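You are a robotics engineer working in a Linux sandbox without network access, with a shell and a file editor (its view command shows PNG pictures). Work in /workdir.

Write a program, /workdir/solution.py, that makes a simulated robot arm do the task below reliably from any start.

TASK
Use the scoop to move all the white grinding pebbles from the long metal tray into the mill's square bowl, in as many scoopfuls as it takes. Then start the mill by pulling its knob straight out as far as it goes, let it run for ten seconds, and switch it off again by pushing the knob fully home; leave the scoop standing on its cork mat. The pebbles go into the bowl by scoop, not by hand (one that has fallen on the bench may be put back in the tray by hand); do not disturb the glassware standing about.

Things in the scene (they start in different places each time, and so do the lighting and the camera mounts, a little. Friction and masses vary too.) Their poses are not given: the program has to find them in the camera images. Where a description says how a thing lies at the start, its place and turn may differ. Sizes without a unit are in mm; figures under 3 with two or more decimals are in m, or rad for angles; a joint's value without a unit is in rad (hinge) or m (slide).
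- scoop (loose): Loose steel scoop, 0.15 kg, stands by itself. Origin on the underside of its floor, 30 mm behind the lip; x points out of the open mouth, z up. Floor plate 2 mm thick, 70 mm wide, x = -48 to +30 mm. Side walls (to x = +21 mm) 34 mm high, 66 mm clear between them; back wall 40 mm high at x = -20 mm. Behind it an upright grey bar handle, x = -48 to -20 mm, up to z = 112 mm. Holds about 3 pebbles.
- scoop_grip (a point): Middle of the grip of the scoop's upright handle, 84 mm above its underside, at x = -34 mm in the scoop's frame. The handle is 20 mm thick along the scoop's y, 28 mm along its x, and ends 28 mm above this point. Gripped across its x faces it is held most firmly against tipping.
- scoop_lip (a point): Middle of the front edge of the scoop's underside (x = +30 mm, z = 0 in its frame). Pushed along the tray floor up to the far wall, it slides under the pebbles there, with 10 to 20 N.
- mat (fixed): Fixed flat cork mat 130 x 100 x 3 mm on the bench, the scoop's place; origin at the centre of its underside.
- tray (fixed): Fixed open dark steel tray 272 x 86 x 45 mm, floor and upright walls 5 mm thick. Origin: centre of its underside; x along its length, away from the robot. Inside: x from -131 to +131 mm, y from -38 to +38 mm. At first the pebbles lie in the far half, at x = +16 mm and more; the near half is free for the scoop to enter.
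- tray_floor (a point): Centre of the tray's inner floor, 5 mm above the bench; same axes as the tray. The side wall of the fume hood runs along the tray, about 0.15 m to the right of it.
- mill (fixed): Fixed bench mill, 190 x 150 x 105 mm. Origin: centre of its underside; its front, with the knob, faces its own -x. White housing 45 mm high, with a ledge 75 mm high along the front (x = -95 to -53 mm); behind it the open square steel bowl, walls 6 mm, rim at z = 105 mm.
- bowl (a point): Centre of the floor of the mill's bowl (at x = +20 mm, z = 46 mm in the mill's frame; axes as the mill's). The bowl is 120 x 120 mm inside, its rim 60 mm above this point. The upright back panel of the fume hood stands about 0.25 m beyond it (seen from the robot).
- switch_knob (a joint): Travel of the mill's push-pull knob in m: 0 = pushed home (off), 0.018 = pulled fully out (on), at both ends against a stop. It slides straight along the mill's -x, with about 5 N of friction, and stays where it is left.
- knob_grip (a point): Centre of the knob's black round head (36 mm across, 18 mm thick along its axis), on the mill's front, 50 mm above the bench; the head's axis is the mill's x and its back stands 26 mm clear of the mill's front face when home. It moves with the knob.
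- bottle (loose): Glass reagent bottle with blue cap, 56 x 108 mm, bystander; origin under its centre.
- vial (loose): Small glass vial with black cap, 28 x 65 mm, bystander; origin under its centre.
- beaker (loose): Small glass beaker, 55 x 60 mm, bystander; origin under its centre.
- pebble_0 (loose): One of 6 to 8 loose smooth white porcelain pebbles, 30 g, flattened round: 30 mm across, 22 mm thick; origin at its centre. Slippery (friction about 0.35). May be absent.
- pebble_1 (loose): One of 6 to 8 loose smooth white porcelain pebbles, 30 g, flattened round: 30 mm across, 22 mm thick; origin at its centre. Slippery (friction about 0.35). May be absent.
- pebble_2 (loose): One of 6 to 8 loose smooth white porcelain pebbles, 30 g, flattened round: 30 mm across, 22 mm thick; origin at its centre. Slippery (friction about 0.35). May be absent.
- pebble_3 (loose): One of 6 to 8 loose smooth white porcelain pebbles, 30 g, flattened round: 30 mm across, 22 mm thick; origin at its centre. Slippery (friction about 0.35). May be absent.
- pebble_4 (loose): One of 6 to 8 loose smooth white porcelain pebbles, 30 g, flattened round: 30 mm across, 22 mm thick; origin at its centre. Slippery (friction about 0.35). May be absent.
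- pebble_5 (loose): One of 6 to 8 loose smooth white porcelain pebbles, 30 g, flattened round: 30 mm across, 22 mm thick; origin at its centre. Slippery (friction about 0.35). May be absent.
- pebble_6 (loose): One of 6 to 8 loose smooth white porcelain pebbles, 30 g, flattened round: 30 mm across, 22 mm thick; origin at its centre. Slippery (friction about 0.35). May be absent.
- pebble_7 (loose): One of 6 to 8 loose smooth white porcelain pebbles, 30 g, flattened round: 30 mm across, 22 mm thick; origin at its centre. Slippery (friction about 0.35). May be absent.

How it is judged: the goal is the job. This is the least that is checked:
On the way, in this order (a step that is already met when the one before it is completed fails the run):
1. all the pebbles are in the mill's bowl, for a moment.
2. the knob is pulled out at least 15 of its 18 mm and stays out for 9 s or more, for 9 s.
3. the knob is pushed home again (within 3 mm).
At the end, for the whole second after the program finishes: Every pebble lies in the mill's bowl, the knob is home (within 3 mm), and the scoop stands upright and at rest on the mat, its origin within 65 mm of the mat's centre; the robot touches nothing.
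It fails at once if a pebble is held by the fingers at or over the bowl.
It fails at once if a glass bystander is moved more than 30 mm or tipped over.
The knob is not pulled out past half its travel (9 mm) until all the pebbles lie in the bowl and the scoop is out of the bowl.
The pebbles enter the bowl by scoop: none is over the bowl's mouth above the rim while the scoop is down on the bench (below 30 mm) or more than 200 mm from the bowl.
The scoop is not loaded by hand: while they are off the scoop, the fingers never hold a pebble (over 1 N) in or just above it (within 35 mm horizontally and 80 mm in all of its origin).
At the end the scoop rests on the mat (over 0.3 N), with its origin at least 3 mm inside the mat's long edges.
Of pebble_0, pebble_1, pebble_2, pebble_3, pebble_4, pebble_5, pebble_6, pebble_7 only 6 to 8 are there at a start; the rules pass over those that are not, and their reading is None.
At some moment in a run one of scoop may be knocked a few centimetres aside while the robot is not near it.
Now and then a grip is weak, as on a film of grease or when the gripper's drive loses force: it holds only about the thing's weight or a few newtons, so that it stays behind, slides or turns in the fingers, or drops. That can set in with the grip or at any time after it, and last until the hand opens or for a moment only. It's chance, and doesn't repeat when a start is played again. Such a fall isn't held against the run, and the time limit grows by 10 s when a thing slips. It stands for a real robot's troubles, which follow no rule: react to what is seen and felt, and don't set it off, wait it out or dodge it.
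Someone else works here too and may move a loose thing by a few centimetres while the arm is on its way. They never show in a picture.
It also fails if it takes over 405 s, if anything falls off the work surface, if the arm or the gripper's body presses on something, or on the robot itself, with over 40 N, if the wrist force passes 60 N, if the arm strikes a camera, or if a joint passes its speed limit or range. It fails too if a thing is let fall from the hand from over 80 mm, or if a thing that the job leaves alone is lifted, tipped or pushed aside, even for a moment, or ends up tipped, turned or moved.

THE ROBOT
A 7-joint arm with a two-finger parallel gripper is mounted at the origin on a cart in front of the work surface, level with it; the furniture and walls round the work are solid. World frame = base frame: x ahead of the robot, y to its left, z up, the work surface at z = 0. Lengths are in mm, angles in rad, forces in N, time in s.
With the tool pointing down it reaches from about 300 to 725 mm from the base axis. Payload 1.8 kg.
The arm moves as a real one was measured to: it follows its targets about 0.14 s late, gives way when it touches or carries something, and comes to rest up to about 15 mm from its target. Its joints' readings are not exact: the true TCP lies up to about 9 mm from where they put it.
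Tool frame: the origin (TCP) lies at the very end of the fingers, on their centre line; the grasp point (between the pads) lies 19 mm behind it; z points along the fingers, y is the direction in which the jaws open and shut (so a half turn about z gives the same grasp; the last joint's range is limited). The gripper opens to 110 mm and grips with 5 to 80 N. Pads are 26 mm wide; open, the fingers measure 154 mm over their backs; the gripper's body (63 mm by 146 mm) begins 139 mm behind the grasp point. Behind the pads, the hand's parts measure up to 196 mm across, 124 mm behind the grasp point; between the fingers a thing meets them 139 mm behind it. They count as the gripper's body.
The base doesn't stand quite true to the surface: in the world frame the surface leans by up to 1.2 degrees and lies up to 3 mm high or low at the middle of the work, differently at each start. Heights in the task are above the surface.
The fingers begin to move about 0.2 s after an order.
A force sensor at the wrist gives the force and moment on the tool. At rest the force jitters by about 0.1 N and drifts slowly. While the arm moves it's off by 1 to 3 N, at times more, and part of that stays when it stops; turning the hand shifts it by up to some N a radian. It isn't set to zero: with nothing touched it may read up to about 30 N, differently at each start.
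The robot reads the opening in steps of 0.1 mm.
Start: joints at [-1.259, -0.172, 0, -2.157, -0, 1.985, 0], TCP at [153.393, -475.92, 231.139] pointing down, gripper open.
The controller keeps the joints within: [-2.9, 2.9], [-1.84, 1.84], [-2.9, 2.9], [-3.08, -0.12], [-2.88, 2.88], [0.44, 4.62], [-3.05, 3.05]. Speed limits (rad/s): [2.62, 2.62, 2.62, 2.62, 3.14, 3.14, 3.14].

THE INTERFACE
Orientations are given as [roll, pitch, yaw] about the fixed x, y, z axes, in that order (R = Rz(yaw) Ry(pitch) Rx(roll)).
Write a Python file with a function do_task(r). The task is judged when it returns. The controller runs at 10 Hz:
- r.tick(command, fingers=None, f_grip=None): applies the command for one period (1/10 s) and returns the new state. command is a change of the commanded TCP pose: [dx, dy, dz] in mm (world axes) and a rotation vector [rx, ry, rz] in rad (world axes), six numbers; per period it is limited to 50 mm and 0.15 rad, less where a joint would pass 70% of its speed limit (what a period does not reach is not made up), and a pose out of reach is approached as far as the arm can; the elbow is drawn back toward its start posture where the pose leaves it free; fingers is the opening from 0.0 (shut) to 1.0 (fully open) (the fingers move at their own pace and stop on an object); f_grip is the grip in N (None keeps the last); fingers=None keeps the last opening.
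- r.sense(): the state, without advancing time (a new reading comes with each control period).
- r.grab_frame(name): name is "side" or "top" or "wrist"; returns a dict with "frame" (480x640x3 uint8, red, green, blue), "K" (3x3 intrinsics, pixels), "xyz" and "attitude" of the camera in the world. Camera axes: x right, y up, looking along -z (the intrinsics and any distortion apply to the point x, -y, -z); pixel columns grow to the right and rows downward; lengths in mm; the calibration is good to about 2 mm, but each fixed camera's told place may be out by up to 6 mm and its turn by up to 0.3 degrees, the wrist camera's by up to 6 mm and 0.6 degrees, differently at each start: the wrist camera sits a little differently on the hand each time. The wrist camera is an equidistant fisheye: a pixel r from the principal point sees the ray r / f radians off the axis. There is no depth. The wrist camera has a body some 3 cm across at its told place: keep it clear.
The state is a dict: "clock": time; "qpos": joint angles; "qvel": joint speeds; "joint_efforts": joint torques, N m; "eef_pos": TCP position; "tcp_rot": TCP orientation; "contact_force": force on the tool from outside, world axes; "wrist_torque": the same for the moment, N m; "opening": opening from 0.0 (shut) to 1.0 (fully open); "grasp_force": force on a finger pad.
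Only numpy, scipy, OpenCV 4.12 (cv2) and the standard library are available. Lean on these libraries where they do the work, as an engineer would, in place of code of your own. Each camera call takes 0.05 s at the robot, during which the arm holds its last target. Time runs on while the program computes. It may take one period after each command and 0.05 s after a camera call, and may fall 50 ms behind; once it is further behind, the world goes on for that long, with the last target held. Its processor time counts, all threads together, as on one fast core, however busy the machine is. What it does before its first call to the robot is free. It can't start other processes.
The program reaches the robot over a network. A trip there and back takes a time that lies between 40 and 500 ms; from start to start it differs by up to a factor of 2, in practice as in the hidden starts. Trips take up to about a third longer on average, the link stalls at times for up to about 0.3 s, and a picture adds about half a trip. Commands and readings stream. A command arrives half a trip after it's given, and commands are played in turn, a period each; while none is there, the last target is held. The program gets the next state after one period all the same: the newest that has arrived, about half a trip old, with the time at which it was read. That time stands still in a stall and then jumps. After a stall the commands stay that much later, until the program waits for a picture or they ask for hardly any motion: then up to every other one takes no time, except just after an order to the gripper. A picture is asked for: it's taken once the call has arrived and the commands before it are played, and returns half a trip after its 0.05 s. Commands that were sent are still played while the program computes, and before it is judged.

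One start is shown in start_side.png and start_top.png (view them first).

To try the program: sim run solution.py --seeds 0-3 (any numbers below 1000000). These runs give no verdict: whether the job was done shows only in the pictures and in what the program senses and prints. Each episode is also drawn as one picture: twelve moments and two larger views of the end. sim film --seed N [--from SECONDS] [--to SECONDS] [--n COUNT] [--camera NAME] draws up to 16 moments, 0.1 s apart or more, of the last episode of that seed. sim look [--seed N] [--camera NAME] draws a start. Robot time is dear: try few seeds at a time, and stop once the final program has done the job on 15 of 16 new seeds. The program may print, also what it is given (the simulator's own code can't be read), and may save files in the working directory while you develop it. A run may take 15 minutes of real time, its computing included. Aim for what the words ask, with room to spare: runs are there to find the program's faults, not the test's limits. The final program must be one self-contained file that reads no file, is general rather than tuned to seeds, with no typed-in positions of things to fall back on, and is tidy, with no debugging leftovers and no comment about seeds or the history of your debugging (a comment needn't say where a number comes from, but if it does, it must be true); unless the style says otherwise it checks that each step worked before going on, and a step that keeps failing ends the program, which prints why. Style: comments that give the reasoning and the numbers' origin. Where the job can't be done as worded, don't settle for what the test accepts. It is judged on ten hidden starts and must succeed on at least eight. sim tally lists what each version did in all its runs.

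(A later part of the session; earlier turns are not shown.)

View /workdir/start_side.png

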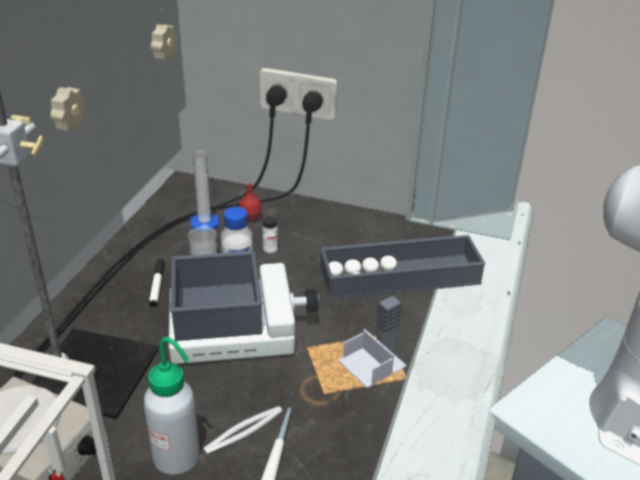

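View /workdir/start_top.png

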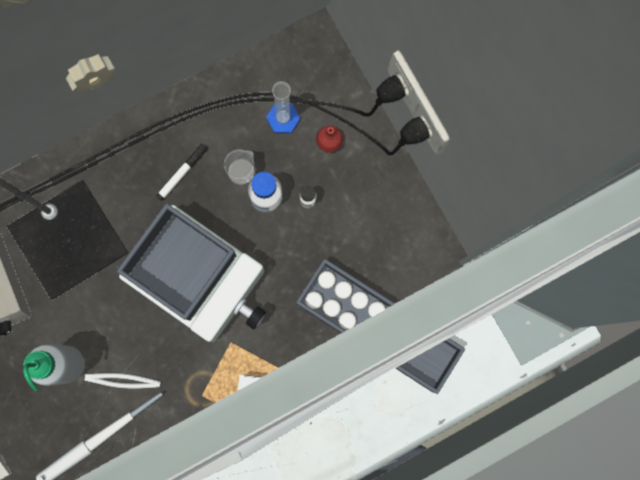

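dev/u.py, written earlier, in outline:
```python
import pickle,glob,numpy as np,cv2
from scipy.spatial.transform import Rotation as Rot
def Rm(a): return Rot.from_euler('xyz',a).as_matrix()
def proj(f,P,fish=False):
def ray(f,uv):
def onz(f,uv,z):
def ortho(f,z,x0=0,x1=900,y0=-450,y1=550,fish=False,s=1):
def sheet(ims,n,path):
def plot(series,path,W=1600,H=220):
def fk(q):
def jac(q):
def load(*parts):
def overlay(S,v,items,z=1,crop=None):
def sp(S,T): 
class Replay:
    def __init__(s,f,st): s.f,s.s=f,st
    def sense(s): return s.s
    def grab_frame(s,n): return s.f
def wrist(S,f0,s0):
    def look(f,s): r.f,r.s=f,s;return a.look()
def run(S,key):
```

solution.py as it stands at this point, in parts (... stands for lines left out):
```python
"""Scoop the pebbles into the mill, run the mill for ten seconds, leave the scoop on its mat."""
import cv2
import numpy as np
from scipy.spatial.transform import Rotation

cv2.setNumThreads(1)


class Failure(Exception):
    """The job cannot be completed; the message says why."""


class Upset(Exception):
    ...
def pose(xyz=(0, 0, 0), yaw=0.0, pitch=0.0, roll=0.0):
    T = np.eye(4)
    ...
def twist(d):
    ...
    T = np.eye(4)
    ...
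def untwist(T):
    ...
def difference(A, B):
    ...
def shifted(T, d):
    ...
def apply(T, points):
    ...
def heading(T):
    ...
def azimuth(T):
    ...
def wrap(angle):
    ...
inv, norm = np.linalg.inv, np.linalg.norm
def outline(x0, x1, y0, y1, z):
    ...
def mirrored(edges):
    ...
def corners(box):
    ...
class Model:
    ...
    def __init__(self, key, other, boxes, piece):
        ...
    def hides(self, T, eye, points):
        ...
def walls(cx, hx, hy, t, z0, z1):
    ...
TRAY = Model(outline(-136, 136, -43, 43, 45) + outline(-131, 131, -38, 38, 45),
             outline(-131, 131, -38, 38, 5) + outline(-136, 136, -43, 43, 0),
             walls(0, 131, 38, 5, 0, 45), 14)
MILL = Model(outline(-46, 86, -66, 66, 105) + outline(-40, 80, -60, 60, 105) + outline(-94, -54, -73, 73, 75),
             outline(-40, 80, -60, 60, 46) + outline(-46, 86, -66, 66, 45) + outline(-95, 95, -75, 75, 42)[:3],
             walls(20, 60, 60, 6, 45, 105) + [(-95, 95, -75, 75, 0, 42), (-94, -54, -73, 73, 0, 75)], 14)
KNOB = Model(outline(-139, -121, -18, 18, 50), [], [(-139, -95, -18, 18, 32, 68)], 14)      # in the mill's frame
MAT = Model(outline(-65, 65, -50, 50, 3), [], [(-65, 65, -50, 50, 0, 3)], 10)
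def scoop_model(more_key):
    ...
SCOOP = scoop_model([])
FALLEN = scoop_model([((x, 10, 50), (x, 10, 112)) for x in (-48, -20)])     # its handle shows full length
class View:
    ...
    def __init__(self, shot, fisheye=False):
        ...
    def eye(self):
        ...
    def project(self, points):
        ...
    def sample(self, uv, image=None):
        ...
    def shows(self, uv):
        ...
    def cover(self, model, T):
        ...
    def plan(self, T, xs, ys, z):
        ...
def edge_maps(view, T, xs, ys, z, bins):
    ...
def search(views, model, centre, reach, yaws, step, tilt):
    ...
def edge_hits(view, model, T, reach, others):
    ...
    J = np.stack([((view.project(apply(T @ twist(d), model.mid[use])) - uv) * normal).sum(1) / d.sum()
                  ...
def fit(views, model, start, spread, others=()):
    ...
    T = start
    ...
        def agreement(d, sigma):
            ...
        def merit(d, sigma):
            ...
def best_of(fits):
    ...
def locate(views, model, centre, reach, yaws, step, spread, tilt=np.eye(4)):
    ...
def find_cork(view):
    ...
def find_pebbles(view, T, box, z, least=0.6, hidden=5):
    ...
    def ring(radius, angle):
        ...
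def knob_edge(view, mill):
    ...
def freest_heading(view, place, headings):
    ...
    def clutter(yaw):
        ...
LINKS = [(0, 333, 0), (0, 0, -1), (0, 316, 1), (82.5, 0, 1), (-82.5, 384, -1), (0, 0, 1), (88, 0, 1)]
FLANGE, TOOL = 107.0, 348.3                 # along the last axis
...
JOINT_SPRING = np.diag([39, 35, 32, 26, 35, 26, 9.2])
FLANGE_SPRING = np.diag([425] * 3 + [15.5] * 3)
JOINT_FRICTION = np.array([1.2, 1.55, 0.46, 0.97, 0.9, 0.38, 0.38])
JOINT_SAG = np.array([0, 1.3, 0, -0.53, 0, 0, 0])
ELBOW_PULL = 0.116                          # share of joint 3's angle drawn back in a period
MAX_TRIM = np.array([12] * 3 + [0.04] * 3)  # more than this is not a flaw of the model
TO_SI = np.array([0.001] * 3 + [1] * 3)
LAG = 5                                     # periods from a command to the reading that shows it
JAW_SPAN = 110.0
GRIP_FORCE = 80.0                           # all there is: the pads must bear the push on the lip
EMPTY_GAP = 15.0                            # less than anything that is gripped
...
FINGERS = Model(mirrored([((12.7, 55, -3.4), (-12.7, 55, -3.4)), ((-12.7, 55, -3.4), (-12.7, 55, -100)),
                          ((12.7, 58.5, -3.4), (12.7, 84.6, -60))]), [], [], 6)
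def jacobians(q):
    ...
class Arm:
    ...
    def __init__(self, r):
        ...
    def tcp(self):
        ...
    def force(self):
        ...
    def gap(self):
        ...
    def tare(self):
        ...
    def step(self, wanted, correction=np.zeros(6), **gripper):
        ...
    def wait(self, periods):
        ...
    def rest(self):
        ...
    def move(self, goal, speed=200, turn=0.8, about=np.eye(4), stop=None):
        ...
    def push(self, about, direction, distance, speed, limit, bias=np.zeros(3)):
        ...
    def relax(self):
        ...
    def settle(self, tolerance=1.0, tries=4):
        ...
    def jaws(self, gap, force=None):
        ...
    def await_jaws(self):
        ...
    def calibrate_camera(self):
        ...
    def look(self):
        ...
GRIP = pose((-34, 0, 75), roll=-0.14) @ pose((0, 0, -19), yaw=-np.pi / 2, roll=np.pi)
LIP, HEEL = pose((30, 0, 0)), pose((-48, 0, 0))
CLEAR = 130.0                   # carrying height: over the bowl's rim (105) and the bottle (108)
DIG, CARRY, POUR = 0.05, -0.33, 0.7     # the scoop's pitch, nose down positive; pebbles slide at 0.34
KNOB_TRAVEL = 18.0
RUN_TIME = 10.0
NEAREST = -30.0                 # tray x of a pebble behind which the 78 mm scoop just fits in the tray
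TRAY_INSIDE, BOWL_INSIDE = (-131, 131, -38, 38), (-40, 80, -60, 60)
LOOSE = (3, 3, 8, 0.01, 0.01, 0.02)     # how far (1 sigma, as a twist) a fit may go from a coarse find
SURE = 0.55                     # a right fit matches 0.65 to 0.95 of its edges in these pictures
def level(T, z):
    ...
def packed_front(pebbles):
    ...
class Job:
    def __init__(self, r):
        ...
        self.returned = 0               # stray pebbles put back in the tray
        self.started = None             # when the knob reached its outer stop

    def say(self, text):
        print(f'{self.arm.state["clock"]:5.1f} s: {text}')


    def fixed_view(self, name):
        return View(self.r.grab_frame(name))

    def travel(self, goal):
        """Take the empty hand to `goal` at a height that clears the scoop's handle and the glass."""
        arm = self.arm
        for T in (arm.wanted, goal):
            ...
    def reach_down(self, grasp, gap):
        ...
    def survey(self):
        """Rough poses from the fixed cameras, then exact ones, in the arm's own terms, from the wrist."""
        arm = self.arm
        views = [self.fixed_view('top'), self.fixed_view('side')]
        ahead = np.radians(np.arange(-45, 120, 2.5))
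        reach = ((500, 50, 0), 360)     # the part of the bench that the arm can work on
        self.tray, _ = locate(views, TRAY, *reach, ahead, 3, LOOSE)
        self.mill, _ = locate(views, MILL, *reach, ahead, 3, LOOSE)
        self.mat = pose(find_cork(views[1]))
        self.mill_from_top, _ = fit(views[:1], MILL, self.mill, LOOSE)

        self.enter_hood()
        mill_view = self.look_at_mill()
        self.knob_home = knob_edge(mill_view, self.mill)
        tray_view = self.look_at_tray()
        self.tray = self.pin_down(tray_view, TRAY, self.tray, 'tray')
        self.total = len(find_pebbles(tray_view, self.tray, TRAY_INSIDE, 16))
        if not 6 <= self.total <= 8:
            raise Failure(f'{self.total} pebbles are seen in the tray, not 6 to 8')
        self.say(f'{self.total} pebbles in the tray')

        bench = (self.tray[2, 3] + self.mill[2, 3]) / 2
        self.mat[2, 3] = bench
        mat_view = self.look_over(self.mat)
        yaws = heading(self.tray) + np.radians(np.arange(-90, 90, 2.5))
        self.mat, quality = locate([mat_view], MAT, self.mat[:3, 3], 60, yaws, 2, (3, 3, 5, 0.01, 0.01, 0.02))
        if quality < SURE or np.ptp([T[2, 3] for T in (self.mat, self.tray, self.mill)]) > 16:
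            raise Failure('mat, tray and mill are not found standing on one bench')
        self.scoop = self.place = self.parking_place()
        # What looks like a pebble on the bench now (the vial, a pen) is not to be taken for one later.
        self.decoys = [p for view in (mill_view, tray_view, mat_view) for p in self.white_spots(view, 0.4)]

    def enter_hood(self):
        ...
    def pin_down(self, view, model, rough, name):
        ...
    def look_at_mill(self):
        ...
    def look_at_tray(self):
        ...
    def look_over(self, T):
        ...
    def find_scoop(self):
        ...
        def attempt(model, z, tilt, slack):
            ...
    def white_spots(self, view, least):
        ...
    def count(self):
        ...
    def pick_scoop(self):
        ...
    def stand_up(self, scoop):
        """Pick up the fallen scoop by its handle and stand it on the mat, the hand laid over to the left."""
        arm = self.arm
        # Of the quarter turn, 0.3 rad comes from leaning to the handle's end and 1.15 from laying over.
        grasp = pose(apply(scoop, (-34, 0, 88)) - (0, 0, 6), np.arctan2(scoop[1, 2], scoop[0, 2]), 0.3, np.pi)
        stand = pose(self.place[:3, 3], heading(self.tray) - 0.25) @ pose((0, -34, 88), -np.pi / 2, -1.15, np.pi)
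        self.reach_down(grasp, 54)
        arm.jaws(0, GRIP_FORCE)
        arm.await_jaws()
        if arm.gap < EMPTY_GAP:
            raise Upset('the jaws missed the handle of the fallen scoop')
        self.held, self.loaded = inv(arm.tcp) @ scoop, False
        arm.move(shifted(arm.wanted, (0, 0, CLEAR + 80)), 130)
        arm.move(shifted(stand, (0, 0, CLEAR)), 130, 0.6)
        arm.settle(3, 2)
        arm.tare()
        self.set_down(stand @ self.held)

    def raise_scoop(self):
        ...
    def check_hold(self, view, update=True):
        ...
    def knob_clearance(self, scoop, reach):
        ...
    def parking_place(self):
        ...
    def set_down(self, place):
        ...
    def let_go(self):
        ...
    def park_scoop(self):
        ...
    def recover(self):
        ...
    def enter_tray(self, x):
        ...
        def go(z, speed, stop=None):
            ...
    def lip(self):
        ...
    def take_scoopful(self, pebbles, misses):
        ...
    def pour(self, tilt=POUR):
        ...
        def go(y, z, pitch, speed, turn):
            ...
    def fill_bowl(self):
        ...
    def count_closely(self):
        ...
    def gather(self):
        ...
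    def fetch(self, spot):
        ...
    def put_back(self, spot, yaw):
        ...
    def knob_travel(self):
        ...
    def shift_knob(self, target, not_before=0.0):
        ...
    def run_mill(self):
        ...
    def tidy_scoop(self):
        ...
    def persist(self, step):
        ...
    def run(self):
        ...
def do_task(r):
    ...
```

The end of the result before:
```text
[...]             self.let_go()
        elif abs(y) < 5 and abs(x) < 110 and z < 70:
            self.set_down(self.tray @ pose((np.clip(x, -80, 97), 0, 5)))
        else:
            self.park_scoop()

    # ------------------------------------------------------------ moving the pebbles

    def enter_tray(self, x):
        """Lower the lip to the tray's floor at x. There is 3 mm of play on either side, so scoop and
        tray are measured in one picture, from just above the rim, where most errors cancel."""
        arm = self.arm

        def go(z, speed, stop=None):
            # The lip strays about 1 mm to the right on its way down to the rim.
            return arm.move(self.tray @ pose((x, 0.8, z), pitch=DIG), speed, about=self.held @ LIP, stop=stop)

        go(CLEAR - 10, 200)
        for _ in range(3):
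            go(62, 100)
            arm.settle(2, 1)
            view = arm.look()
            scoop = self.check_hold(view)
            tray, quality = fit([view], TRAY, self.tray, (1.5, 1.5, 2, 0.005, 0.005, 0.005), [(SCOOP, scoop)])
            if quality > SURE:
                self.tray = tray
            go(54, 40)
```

```bash
cd /workdir; python3 - <<'E'
p='src/d_job.py'; s=open(p).read()
def rep(a,b):
    global s
    assert a in s,a
    s=s.replace(a,b)
rep('''from the wrist."""
        arm = self.arm
''','''from the wrist."""
''')
rep('''  # DEV

    def fixed_view''','''  # DEV
    def fixed_view''')
rep('''        ahead = np.radians(np.arange(-45, 120, 2.5))
''','''        ahead = np.radians(np.arange(-45, 120, 2.5))    # the x axes of both point away from the robot
''')
rep('''        # Of the quarter turn, 0.3 rad comes from leaning to the handle's end and 1.15 from laying over.
''','''        # Of the quarter turn, 0.3 rad comes from leaning to the handle's end and 1.15 from laying over;
        # the scoop rocks through the rest. The camera stays on top, and the wrist clear of the base.
''')
open(p,'w').write(s)
p='src/a_head.py'; s=open(p).read()
rep('''scoop on its mat."""''','''scoop on its mat.

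The fixed cameras find tray, mill and mat roughly; the wrist camera then measures them against
edge models, so that the arm's own errors largely drop out. Pebbles are counted in tray and bowl
after every scoopful, and the knob is touched only once all are counted in the bowl. Heights that
matter are found by touch. Lengths are in mm, angles in rad, forces in N.
"""''')
open(p,'w').write(s)
E
cat src/*.py | grep -v "# DEV" > solution.py; python3 -m pyflakes solution.py; grep -n -i -e seed -e DEV solution.py; sim run solution.py --seeds 100-103 > /tmp/v1.txt 2>&1; cat /tmp/v1.txt
```

```text
seed 100: ran (181.55 s, 2.02 s of it while the program computed)
  peaks (forces smoothed over 0.04 s; joint_speed as a share of its limit): {'wrist_N': 16.16, 'joint_speed': 0.45}; upsets: ['scoop knocked at 126.9 s']
  printed:
     11.6 s: 6 pebbles in the tray
     27.1 s: 6 in the tray, 0 in the bowl
     55.9 s: 5 in the tray, 1 in the bowl
     84.6 s: 2 in the tray, 4 in the bowl
    113.6 s: 0 in the tray, 7 in the bowl
    141.4 s: the knob is 18.2 mm out
    153.6 s: the knob is 0.2 mm out
    153.6 s: 12.1 s passed between the knob reaching one stop and the other
    159.2 s: the scoop is out of its place
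    180.0 s: done: the pebbles are in the bowl, the mill has run and is off, the scoop is on its mat
seed 101: ran (186.67 s, 2.0 s of it while the program computed)
  peaks (forces smoothed over 0.04 s; joint_speed as a share of its limit): {'wrist_N': 16.09, 'joint_speed': 0.4}; upsets: ['scoop knocked at 130.9 s']
  printed:
     12.2 s: 8 pebbles in the tray
     28.9 s: 8 in the tray, 0 in the bowl
     59.2 s: 5 in the tray, 3 in the bowl
     88.5 s: 2 in the tray, 6 in the bowl
    119.0 s: 0 in the tray, 8 in the bowl
    145.7 s: the knob is 17.8 mm out
    158.0 s: the knob is -0.2 mm out
    158.0 s: 12.1 s passed between the knob reaching one stop and the other
    163.9 s: the scoop is out of its place
    185.1 s: done: the pebbles are in the bowl, the mill has run and is off, the scoop is on its mat
seed 102: ran (154.6 s, 2.12 s of it while the program computed)
  peaks (forces smoothed over 0.04 s; joint_speed as a share of its limit): {'wrist_N': 16.26, 'joint_speed': 0.38}; upsets: ['scoop knocked at 100.7 s']
  printed:
     11.4 s: 6 pebbles in the tray
     28.5 s: 6 in the tray, 0 in the bowl
     59.2 s: 4 in the tray, 2 in the bowl
     87.8 s: 0 in the tray, 6 in the bowl
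    115.5 s: the knob is 18.2 mm out
    127.6 s: the knob is 0.2 mm out
    127.6 s: 12.0 s passed between the knob reaching one stop and the other
    132.9 s: the scoop is out of its place
    153.1 s: done: the pebbles are in the bowl, the mill has run and is off, the scoop is on its mat
seed 103: ran (253.08 s, 2.14 s of it while the program computed)
  peaks (forces smoothed over 0.04 s; joint_speed as a share of its limit): {'wrist_N': 16.78, 'joint_speed': 0.46}; upsets: ['scoop knocked at 192.9 s']
  printed:
     12.3 s: 7 pebbles in the tray
     26.4 s: the grip on the scoop gave way
     47.9 s: 7 in the tray, 0 in the bowl
     80.2 s: 6 in the tray, 1 in the bowl
    115.6 s: 3 in the tray, 4 in the bowl
    148.2 s: 1 in the tray, 6 in the bowl
    179.5 s: 0 in the tray, 7 in the bowl
    207.7 s: the knob is 18.2 mm out
    221.8 s: the knob is 0.5 mm out
    221.8 s: 13.9 s passed between the knob reaching one stop and the other
    228.2 s: the scoop is out of its place
    251.5 s: done: the pebbles are in the bowl, the mill has run and is off, the scoop is on its mat
seed 100 drawn, picture: /workdir/pics/film_62_100.png
seed 101 drawn, picture: /workdir/pics/film_62_101.png
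seed 102 drawn, picture: /workdir/pics/film_62_102.png
seed 103 drawn, picture: /workdir/pics/film_62_103.png
4 run
```

View /workdir/pics/film_62_100.png

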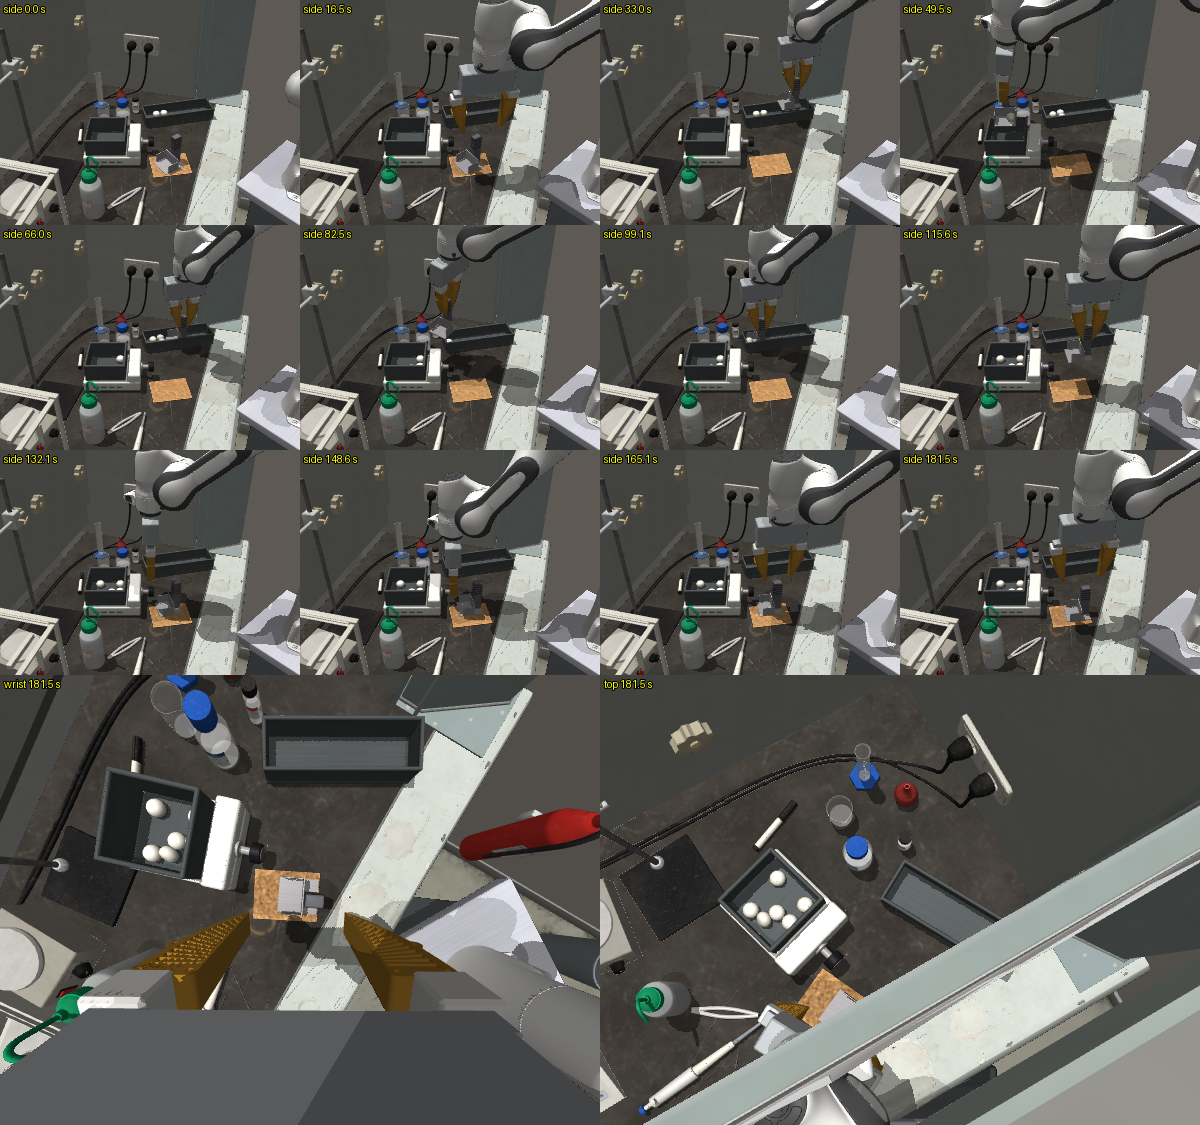

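```bash
cd /workdir; sim look --seed 100 --camera top | tail -1; python3 - <<'E'
import cv2,glob,os,numpy as np
a=cv2.imread('pics/film_62_100.png')[835:965,710:850]
f=sorted(glob.glob('pics/*'),key=os.path.getmtime)[-1];b=cv2.imread(f);print(f,b.shape)
a=cv2.resize(a,(840,780),interpolation=cv2.INTER_CUBIC)
s=b.shape[1]/600
b=cv2.resize(b[int(160*s):int(290*s),int(270*s):int(410*s)],(840,780),interpolation=cv2.INTER_CUBIC)
cv2.imwrite('/tmp/o.png',np.hstack([a,b]))
E
```

View /tmp/o.png

```text
picture: /workdir/pics/look_20.png
pics/look_20.png (480, 640, 3)
```

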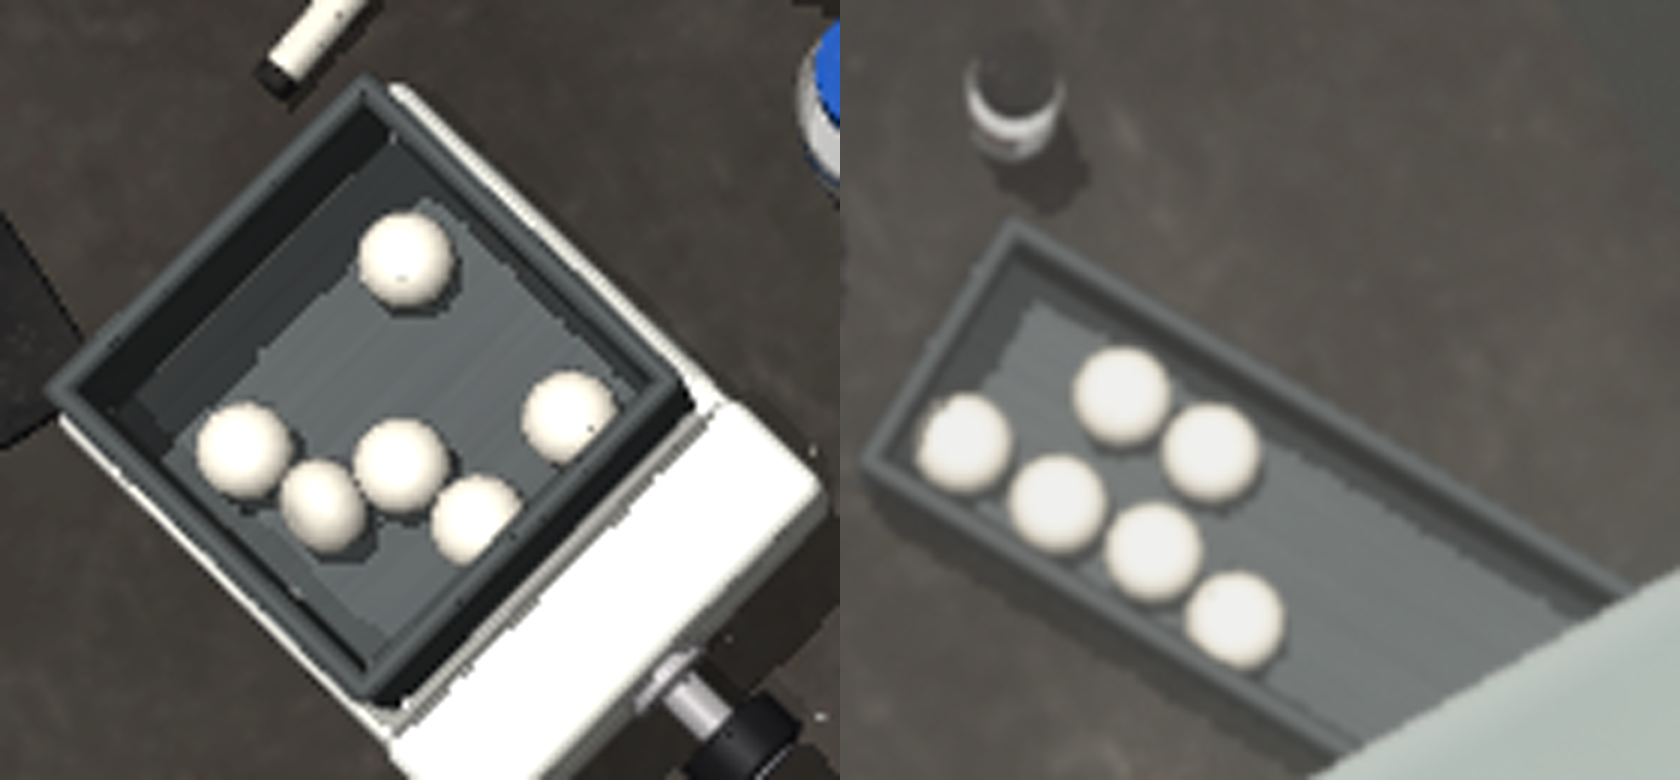

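```bash
cd /workdir; cat dev/probe0.py; cat dev/peb.py; sim run dev/probe0.py --seeds 100 | tail -5; ls -t data | head -2
```

```text
import pickle, time, numpy as np, os
def do_task(r):
    d={n:r.grab_frame(n) for n in ('side','top','wrist')}
    d['s']=r.sense(); k='%.2f'%d['top']['xyz'][0]; print(k)
    pickle.dump(d,open('data/p0_%s.pkl'%k,'wb'))
import sys,re;sys.path.insert(0,'dev')
from u import *
S=load()
txt=''.join(open(p).read() for p in sys.argv[1:])
for blk in re.split(r'\nseed ','\n'+txt):
    m=re.search(r'KEY (\S+)',blk)
    if not m: continue
    V,t=run(S,m[1]);num=lambda x:[float(y) for y in x.split()]
    T=tw(S,*num(re.findall(r' tray \[(.*?)\]',blk)[0]));M=tw(S,*num(re.search(r'fixed \[.*?\] \[(.*?)\]',blk)[1]));M,_=S.fit(V[1:2],S.MILL,M,S.LOOSE)
    def f(v,T,box,z):
        S.SC.clear();S.find_pebbles(v,T,box,z,.15);return ' '.join('%2d'%(100*x) for x in S.SC)
    print('seed',blk[:3],f(V[4],T,S.TRAY_INSIDE,16))
    for i in range(5,len(V)):
        if not V[i].fisheye and V[i-1].fisheye and V[i].eye[2]>1200: print('   %5.1f  %-36s| %s'%(t[i],f(V[i-1],T,S.TRAY_INSIDE,16),f(V[i],M,S.BOWL_INSIDE,57)))
seed 100: ran (2.53 s)
  peaks (forces smoothed over 0.04 s; joint_speed as a share of its limit): {'wrist_N': 0.05, 'joint_speed': 0.0}
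  printed:
    399.59
1 run
p0_399.59.pkl
r_422.41.pkl
```

```bash
cd /workdir; cat > dev/oc.py <<'E'
import sys;sys.path.insert(0,'dev')
from u import *
S=load();d=pickle.load(open('data/p0_399.59.pkl','rb'));v=S.View(d['top'])
M,q=S.locate([v,S.View(d['side'])],S.MILL,(500,50,0),360,np.radians(np.arange(-45,120,2.5)),3,S.LOOSE);M,q=S.fit([v],S.MILL,M,S.LOOSE);print(sp(S,M),q)
im,_=v.plan(M,np.arange(-60,100.),np.arange(-80,80.),57);ims=[im]
w=im.min(2)-2*np.maximum(im[...,2]-im[...,0],-10);print(np.round(w[20:140:8,20:140:8]).astype(int)); print(im[80,80])
S.SC.clear();print(S.find_pebbles(v,M,S.BOWL_INSIDE,57,.05),S.SC)
f=dict(d['top']);f['frame']=cv2.GaussianBlur(cv2.resize(cv2.imread('pics/film_62_100.png')[675:,600:,::-1],(640,480)),(0,0),.7);v=S.View(f)
M,q=S.fit([v],S.MILL,M,(8,8,8,.01,.01,.02));S.SC.clear();print(q,S.find_pebbles(v,M,S.BOWL_INSIDE,57,.05),np.round(S.SC,2))
ims.append(v.plan(M,np.arange(-60,100.),np.arange(-80,80.),57)[0])
cv2.imwrite('/tmp/o.png',cv2.resize(np.hstack(ims)[...,::-1],None,fx=4,fy=4))
E
python3 dev/oc.py; python3 dev/peb.py /tmp/f3[0-4].txt /tmp/run3.txt
```

View /tmp/o.png

```text
(530.0 336.4 1.2 | 0.4 0.3 46.4) 0.8881485940065342
[[ 81  83  82  83  85  85  86  84  84  85  85  84  85  83  82]
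 [ 87 108 108 110 109 109 109 113 113 109 106 108 107 107 101]
 [ 79 118 117 117 117 117 117 117 117 114 115 118 116 115 103]
 [ 80 112 115 114 114 117 117 117 117 115 114 114 112 113 107]
 [ 77 113 117 113 114 113 112 113 113 113 111 110 111 110 100]
 [ 79 112 115 114 115 115 114 115 115 115 115 115 114 111 103]
 [ 75 111 116 115 115 114 114 111 112 112 112 114 113 113 103]
 [ 73 111 112 110 110 112 109 111 109 113 114 111 113 111  99]
 [ 70 113 112 110 110 109 109 110 111 109 111 109 112 108 106]
 [ 73 112 112 114 112 110 109 112 112 113 112 110 109 107 101]
 [ 72 112 110 111 112 112 112 112 111 112 113 113 111 110 102]
 [ 72 110 112 111 109 109 111 109 110 110 110 109 110 110  97]
 [ 75  97 102 108 105  98  99 106 105 104  98 103 105 105  97]
 [ 70  75  74  74  73  72  71  71  71  72  70  69  69  70  64]
 [ 77  73  73  73  71  72  70  72  71  71  69  71  73  71  65]]
[119.94141 123.94141 122.94141]
[] []
0.6433530771860156 [[ 51. -39.]
 [ 46.  35.]
 [-18. -39.]
 [-19.   2.]
 [  9.   5.]
 [ 17.  30.]] [1.11 1.1  1.1  1.1  1.08 1.07]
seed 30: 111 111 111 111 109 109 109
    53.4  111 111 111 111 109 109 109         | 
    81.7  111 110 110 109 109 107             | 108
   110.1  110 110 109 108                     | 109 108 106
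   138.3                                      | 108 108 108 107 106 106 105
seed 31: 110 110 110 109 107 106
    27.7  111 110 110 109 107 106             | 
    57.0  110 110 110 109 108 107             | 
    97.6  112 111 108 107                     | 108 107
   149.6  112 110                             | 108 107 107 107
   177.9                                      | 110 108 107 107 106 106
seed 32: 110 109 109 107 107 106 106
    30.6  110 109 108 107 107 107 106         | 
   122.7  111 109 109 106 106 105 105         | 
   166.4  111 109 106 105                     | 109 108 106
   195.9                                      | 109 108 108 107 106 106 105
seed 33: 111 110 110 110 107 107
    27.4  111 110 110 110 107 107             | 
    45.7  111 110 110 110 107 107             | 
    73.8  110 109 107 106 106 27              | 108
   101.7  110 109                             | 108 108 108 108
   131.2                                      | 108 108 108 108 108 106
seed 34: 111 109 109 109 109 107 107
    29.1  111 110 109 109 109 107 107         | 
    61.1  111 109 107 107 107 106             | 107
    97.3  109 109                             | 107
   126.2                                      | 107 107 106
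   137.5                                      | 107 107 106
   272.5  106                                 | 107 107 106
   318.8                                      | 108 107 107 106 106
seed 21: 112 110 110 110 109 108 107 107
    29.5  112 110 110 110 110 108 107 107     | 
    63.8  110 109 109 108 107 107             | 107 107
   102.8  111 111 109 107 106                 | 107 106 105
   133.7  112 107                             | 107 106 106 106 106 105 30
   164.5                                      | 107 107 106 106 106 105 105 105
seed 24: 113 111 110 109 107 107
    43.0  113 111 110 109 108 107             | 
    73.0  113 112 108 108                     | 107 107
   100.8                                      | 111 109 107 107 107 107
seed 27: 110 110 109 107 107 107
    26.9  110 110 109 107 107 107             | 
    51.8  110 110 109 107 107 107             | 
    81.6  111 109 109 107                     | 109 107
   110.3  112 109                             | 109 108 107 107
   138.8                                      | 108 107 107 107 107 107
seed 28: 111 110 110 110 110 108 108
    26.2  111 110 110 110 110 108 108         | 
    55.1  111 110 109 107 107 106             | 109
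    82.3  112 111 111 108                     | 110 109 108
   109.7  111                                 | 111 109 109 108 108 107
   137.7                                      | 111 109 109 109 108 108 107
[ WARN:0@0.691] global loadsave.cpp:1063 imwrite_ Unsupported depth image for selected encoder is fallbacked to CV_8U.
```

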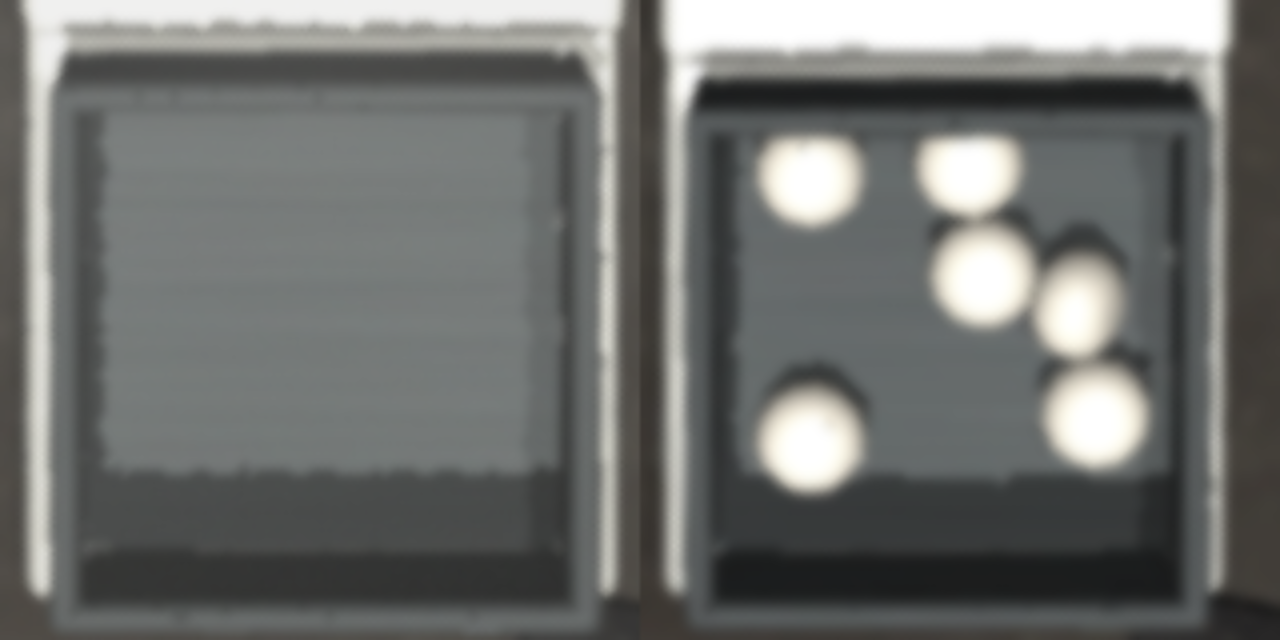

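```bash
cd /workdir; cat > dev/wh.py <<'E'
import sys,re;sys.path.insert(0,'dev')
from u import *
S=load()
def W(v,T,box,z):
    im,ok=v.plan(T,np.arange(box[0],box[1]+1.),np.arange(box[2],box[3]+1.),z)
    return cv2.blur(im.min(2)-2*np.maximum(im[...,2]-im[...,0],-10),(9,9))
txt=''.join(open(p).read() for p in sys.argv[1:]);seen=set()
for blk in re.split(r'\nseed ','\n'+txt):
    m=re.search(r'KEY (\S+)',blk)
    if not m or m[1] in seen: continue
    seen.add(m[1]);V,t=run(S,m[1]);num=lambda x:[float(y) for y in x.split()]
    T=tw(S,*num(re.findall(r' tray \[(.*?)\]',blk)[0]));M=tw(S,*num(re.search(r'fixed \[.*?\] \[(.*?)\]',blk)[1]));M,_=S.fit(V[1:2],S.MILL,M,S.LOOSE)
    ref=np.percentile(W(V[1],M,S.BOWL_INSIDE,57),90);out=[[],[],[],[]]
    for i in range(5,len(V)):
        if not V[i].fisheye and V[i-1].fisheye and V[i].eye[2]>1200:
            for k,(v,F,box,z) in enumerate(((V[i-1],T,S.TRAY_INSIDE,16),(V[i],M,S.BOWL_INSIDE,57))):
                w=W(v,F,box,z);mask=np.ones(w.shape,np.uint8)
                for x,y in S.find_pebbles(v,F,box,z):
                    out[2*k].append(w[int(x-box[0]),int(y-box[2])]);cv2.circle(mask,(int(y-box[2]),int(x-box[0])),26,0,-1)
                out[2*k+1].append(np.percentile(w[mask>0],99))
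    print(blk[:3],'ref %.0f tray peb min %.0f steel %.0f | bowl peb min %.0f steel %.0f'%(ref,min(out[0]),max(out[1]),min(out[2] or [0]),max(out[3])))
refs=[]
for p in glob.glob('data/p0_*'):
    d=pickle.load(open(p,'rb'));v=S.View(d['top']);M,q=S.locate([v,S.View(d['side'])],S.MILL,(500,50,0),360,np.radians(np.arange(-45,120,2.5)),3,S.LOOSE)
    refs.append(np.percentile(W(v,M,S.BOWL_INSIDE,57),90))
print(np.sort(refs).round())
E
python3 dev/wh.py /tmp/f3[0-4].txt /tmp/run3.txt /tmp/run2.txt /tmp/run1.txt
```

```text
30: ref 84 tray peb min 244 steel 77 | bowl peb min 179 steel 86
31: ref 90 tray peb min 241 steel 105 | bowl peb min 232 steel 90
32: ref 83 tray peb min 235 steel 87 | bowl peb min 234 steel 85
33: ref 85 tray peb min 242 steel 90 | bowl peb min 170 steel 85
34: ref 113 tray peb min 239 steel 113 | bowl peb min 233 steel 115
21: ref 95 tray peb min 244 steel 92 | bowl peb min 244 steel 106
24: ref 88 tray peb min 232 steel 83 | bowl peb min 235 steel 90
27: ref 93 tray peb min 244 steel 91 | bowl peb min 238 steel 92
28: ref 76 tray peb min 245 steel 83 | bowl peb min 235 steel 77
23: ref 84 tray peb min 170 steel 98 | bowl peb min 191 steel 94
26: ref 88 tray peb min 183 steel 90 | bowl peb min 244 steel 92
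20: ref 107 tray peb min 247 steel 107 | bowl peb min 181 steel 100
22: ref 97 tray peb min 231 steel 89 | bowl peb min 235 steel 100
25: ref 86 tray peb min 230 steel 82 | bowl peb min 141 steel 89
[ 76.  84.  85.  86.  86.  88.  88.  91.  92.  92.  93.  93.  93.  94.
  94.  95.  95.  96.  97.  97.  99.  99.  99. 100. 105. 106. 107. 107.
 109. 110. 115.]
```

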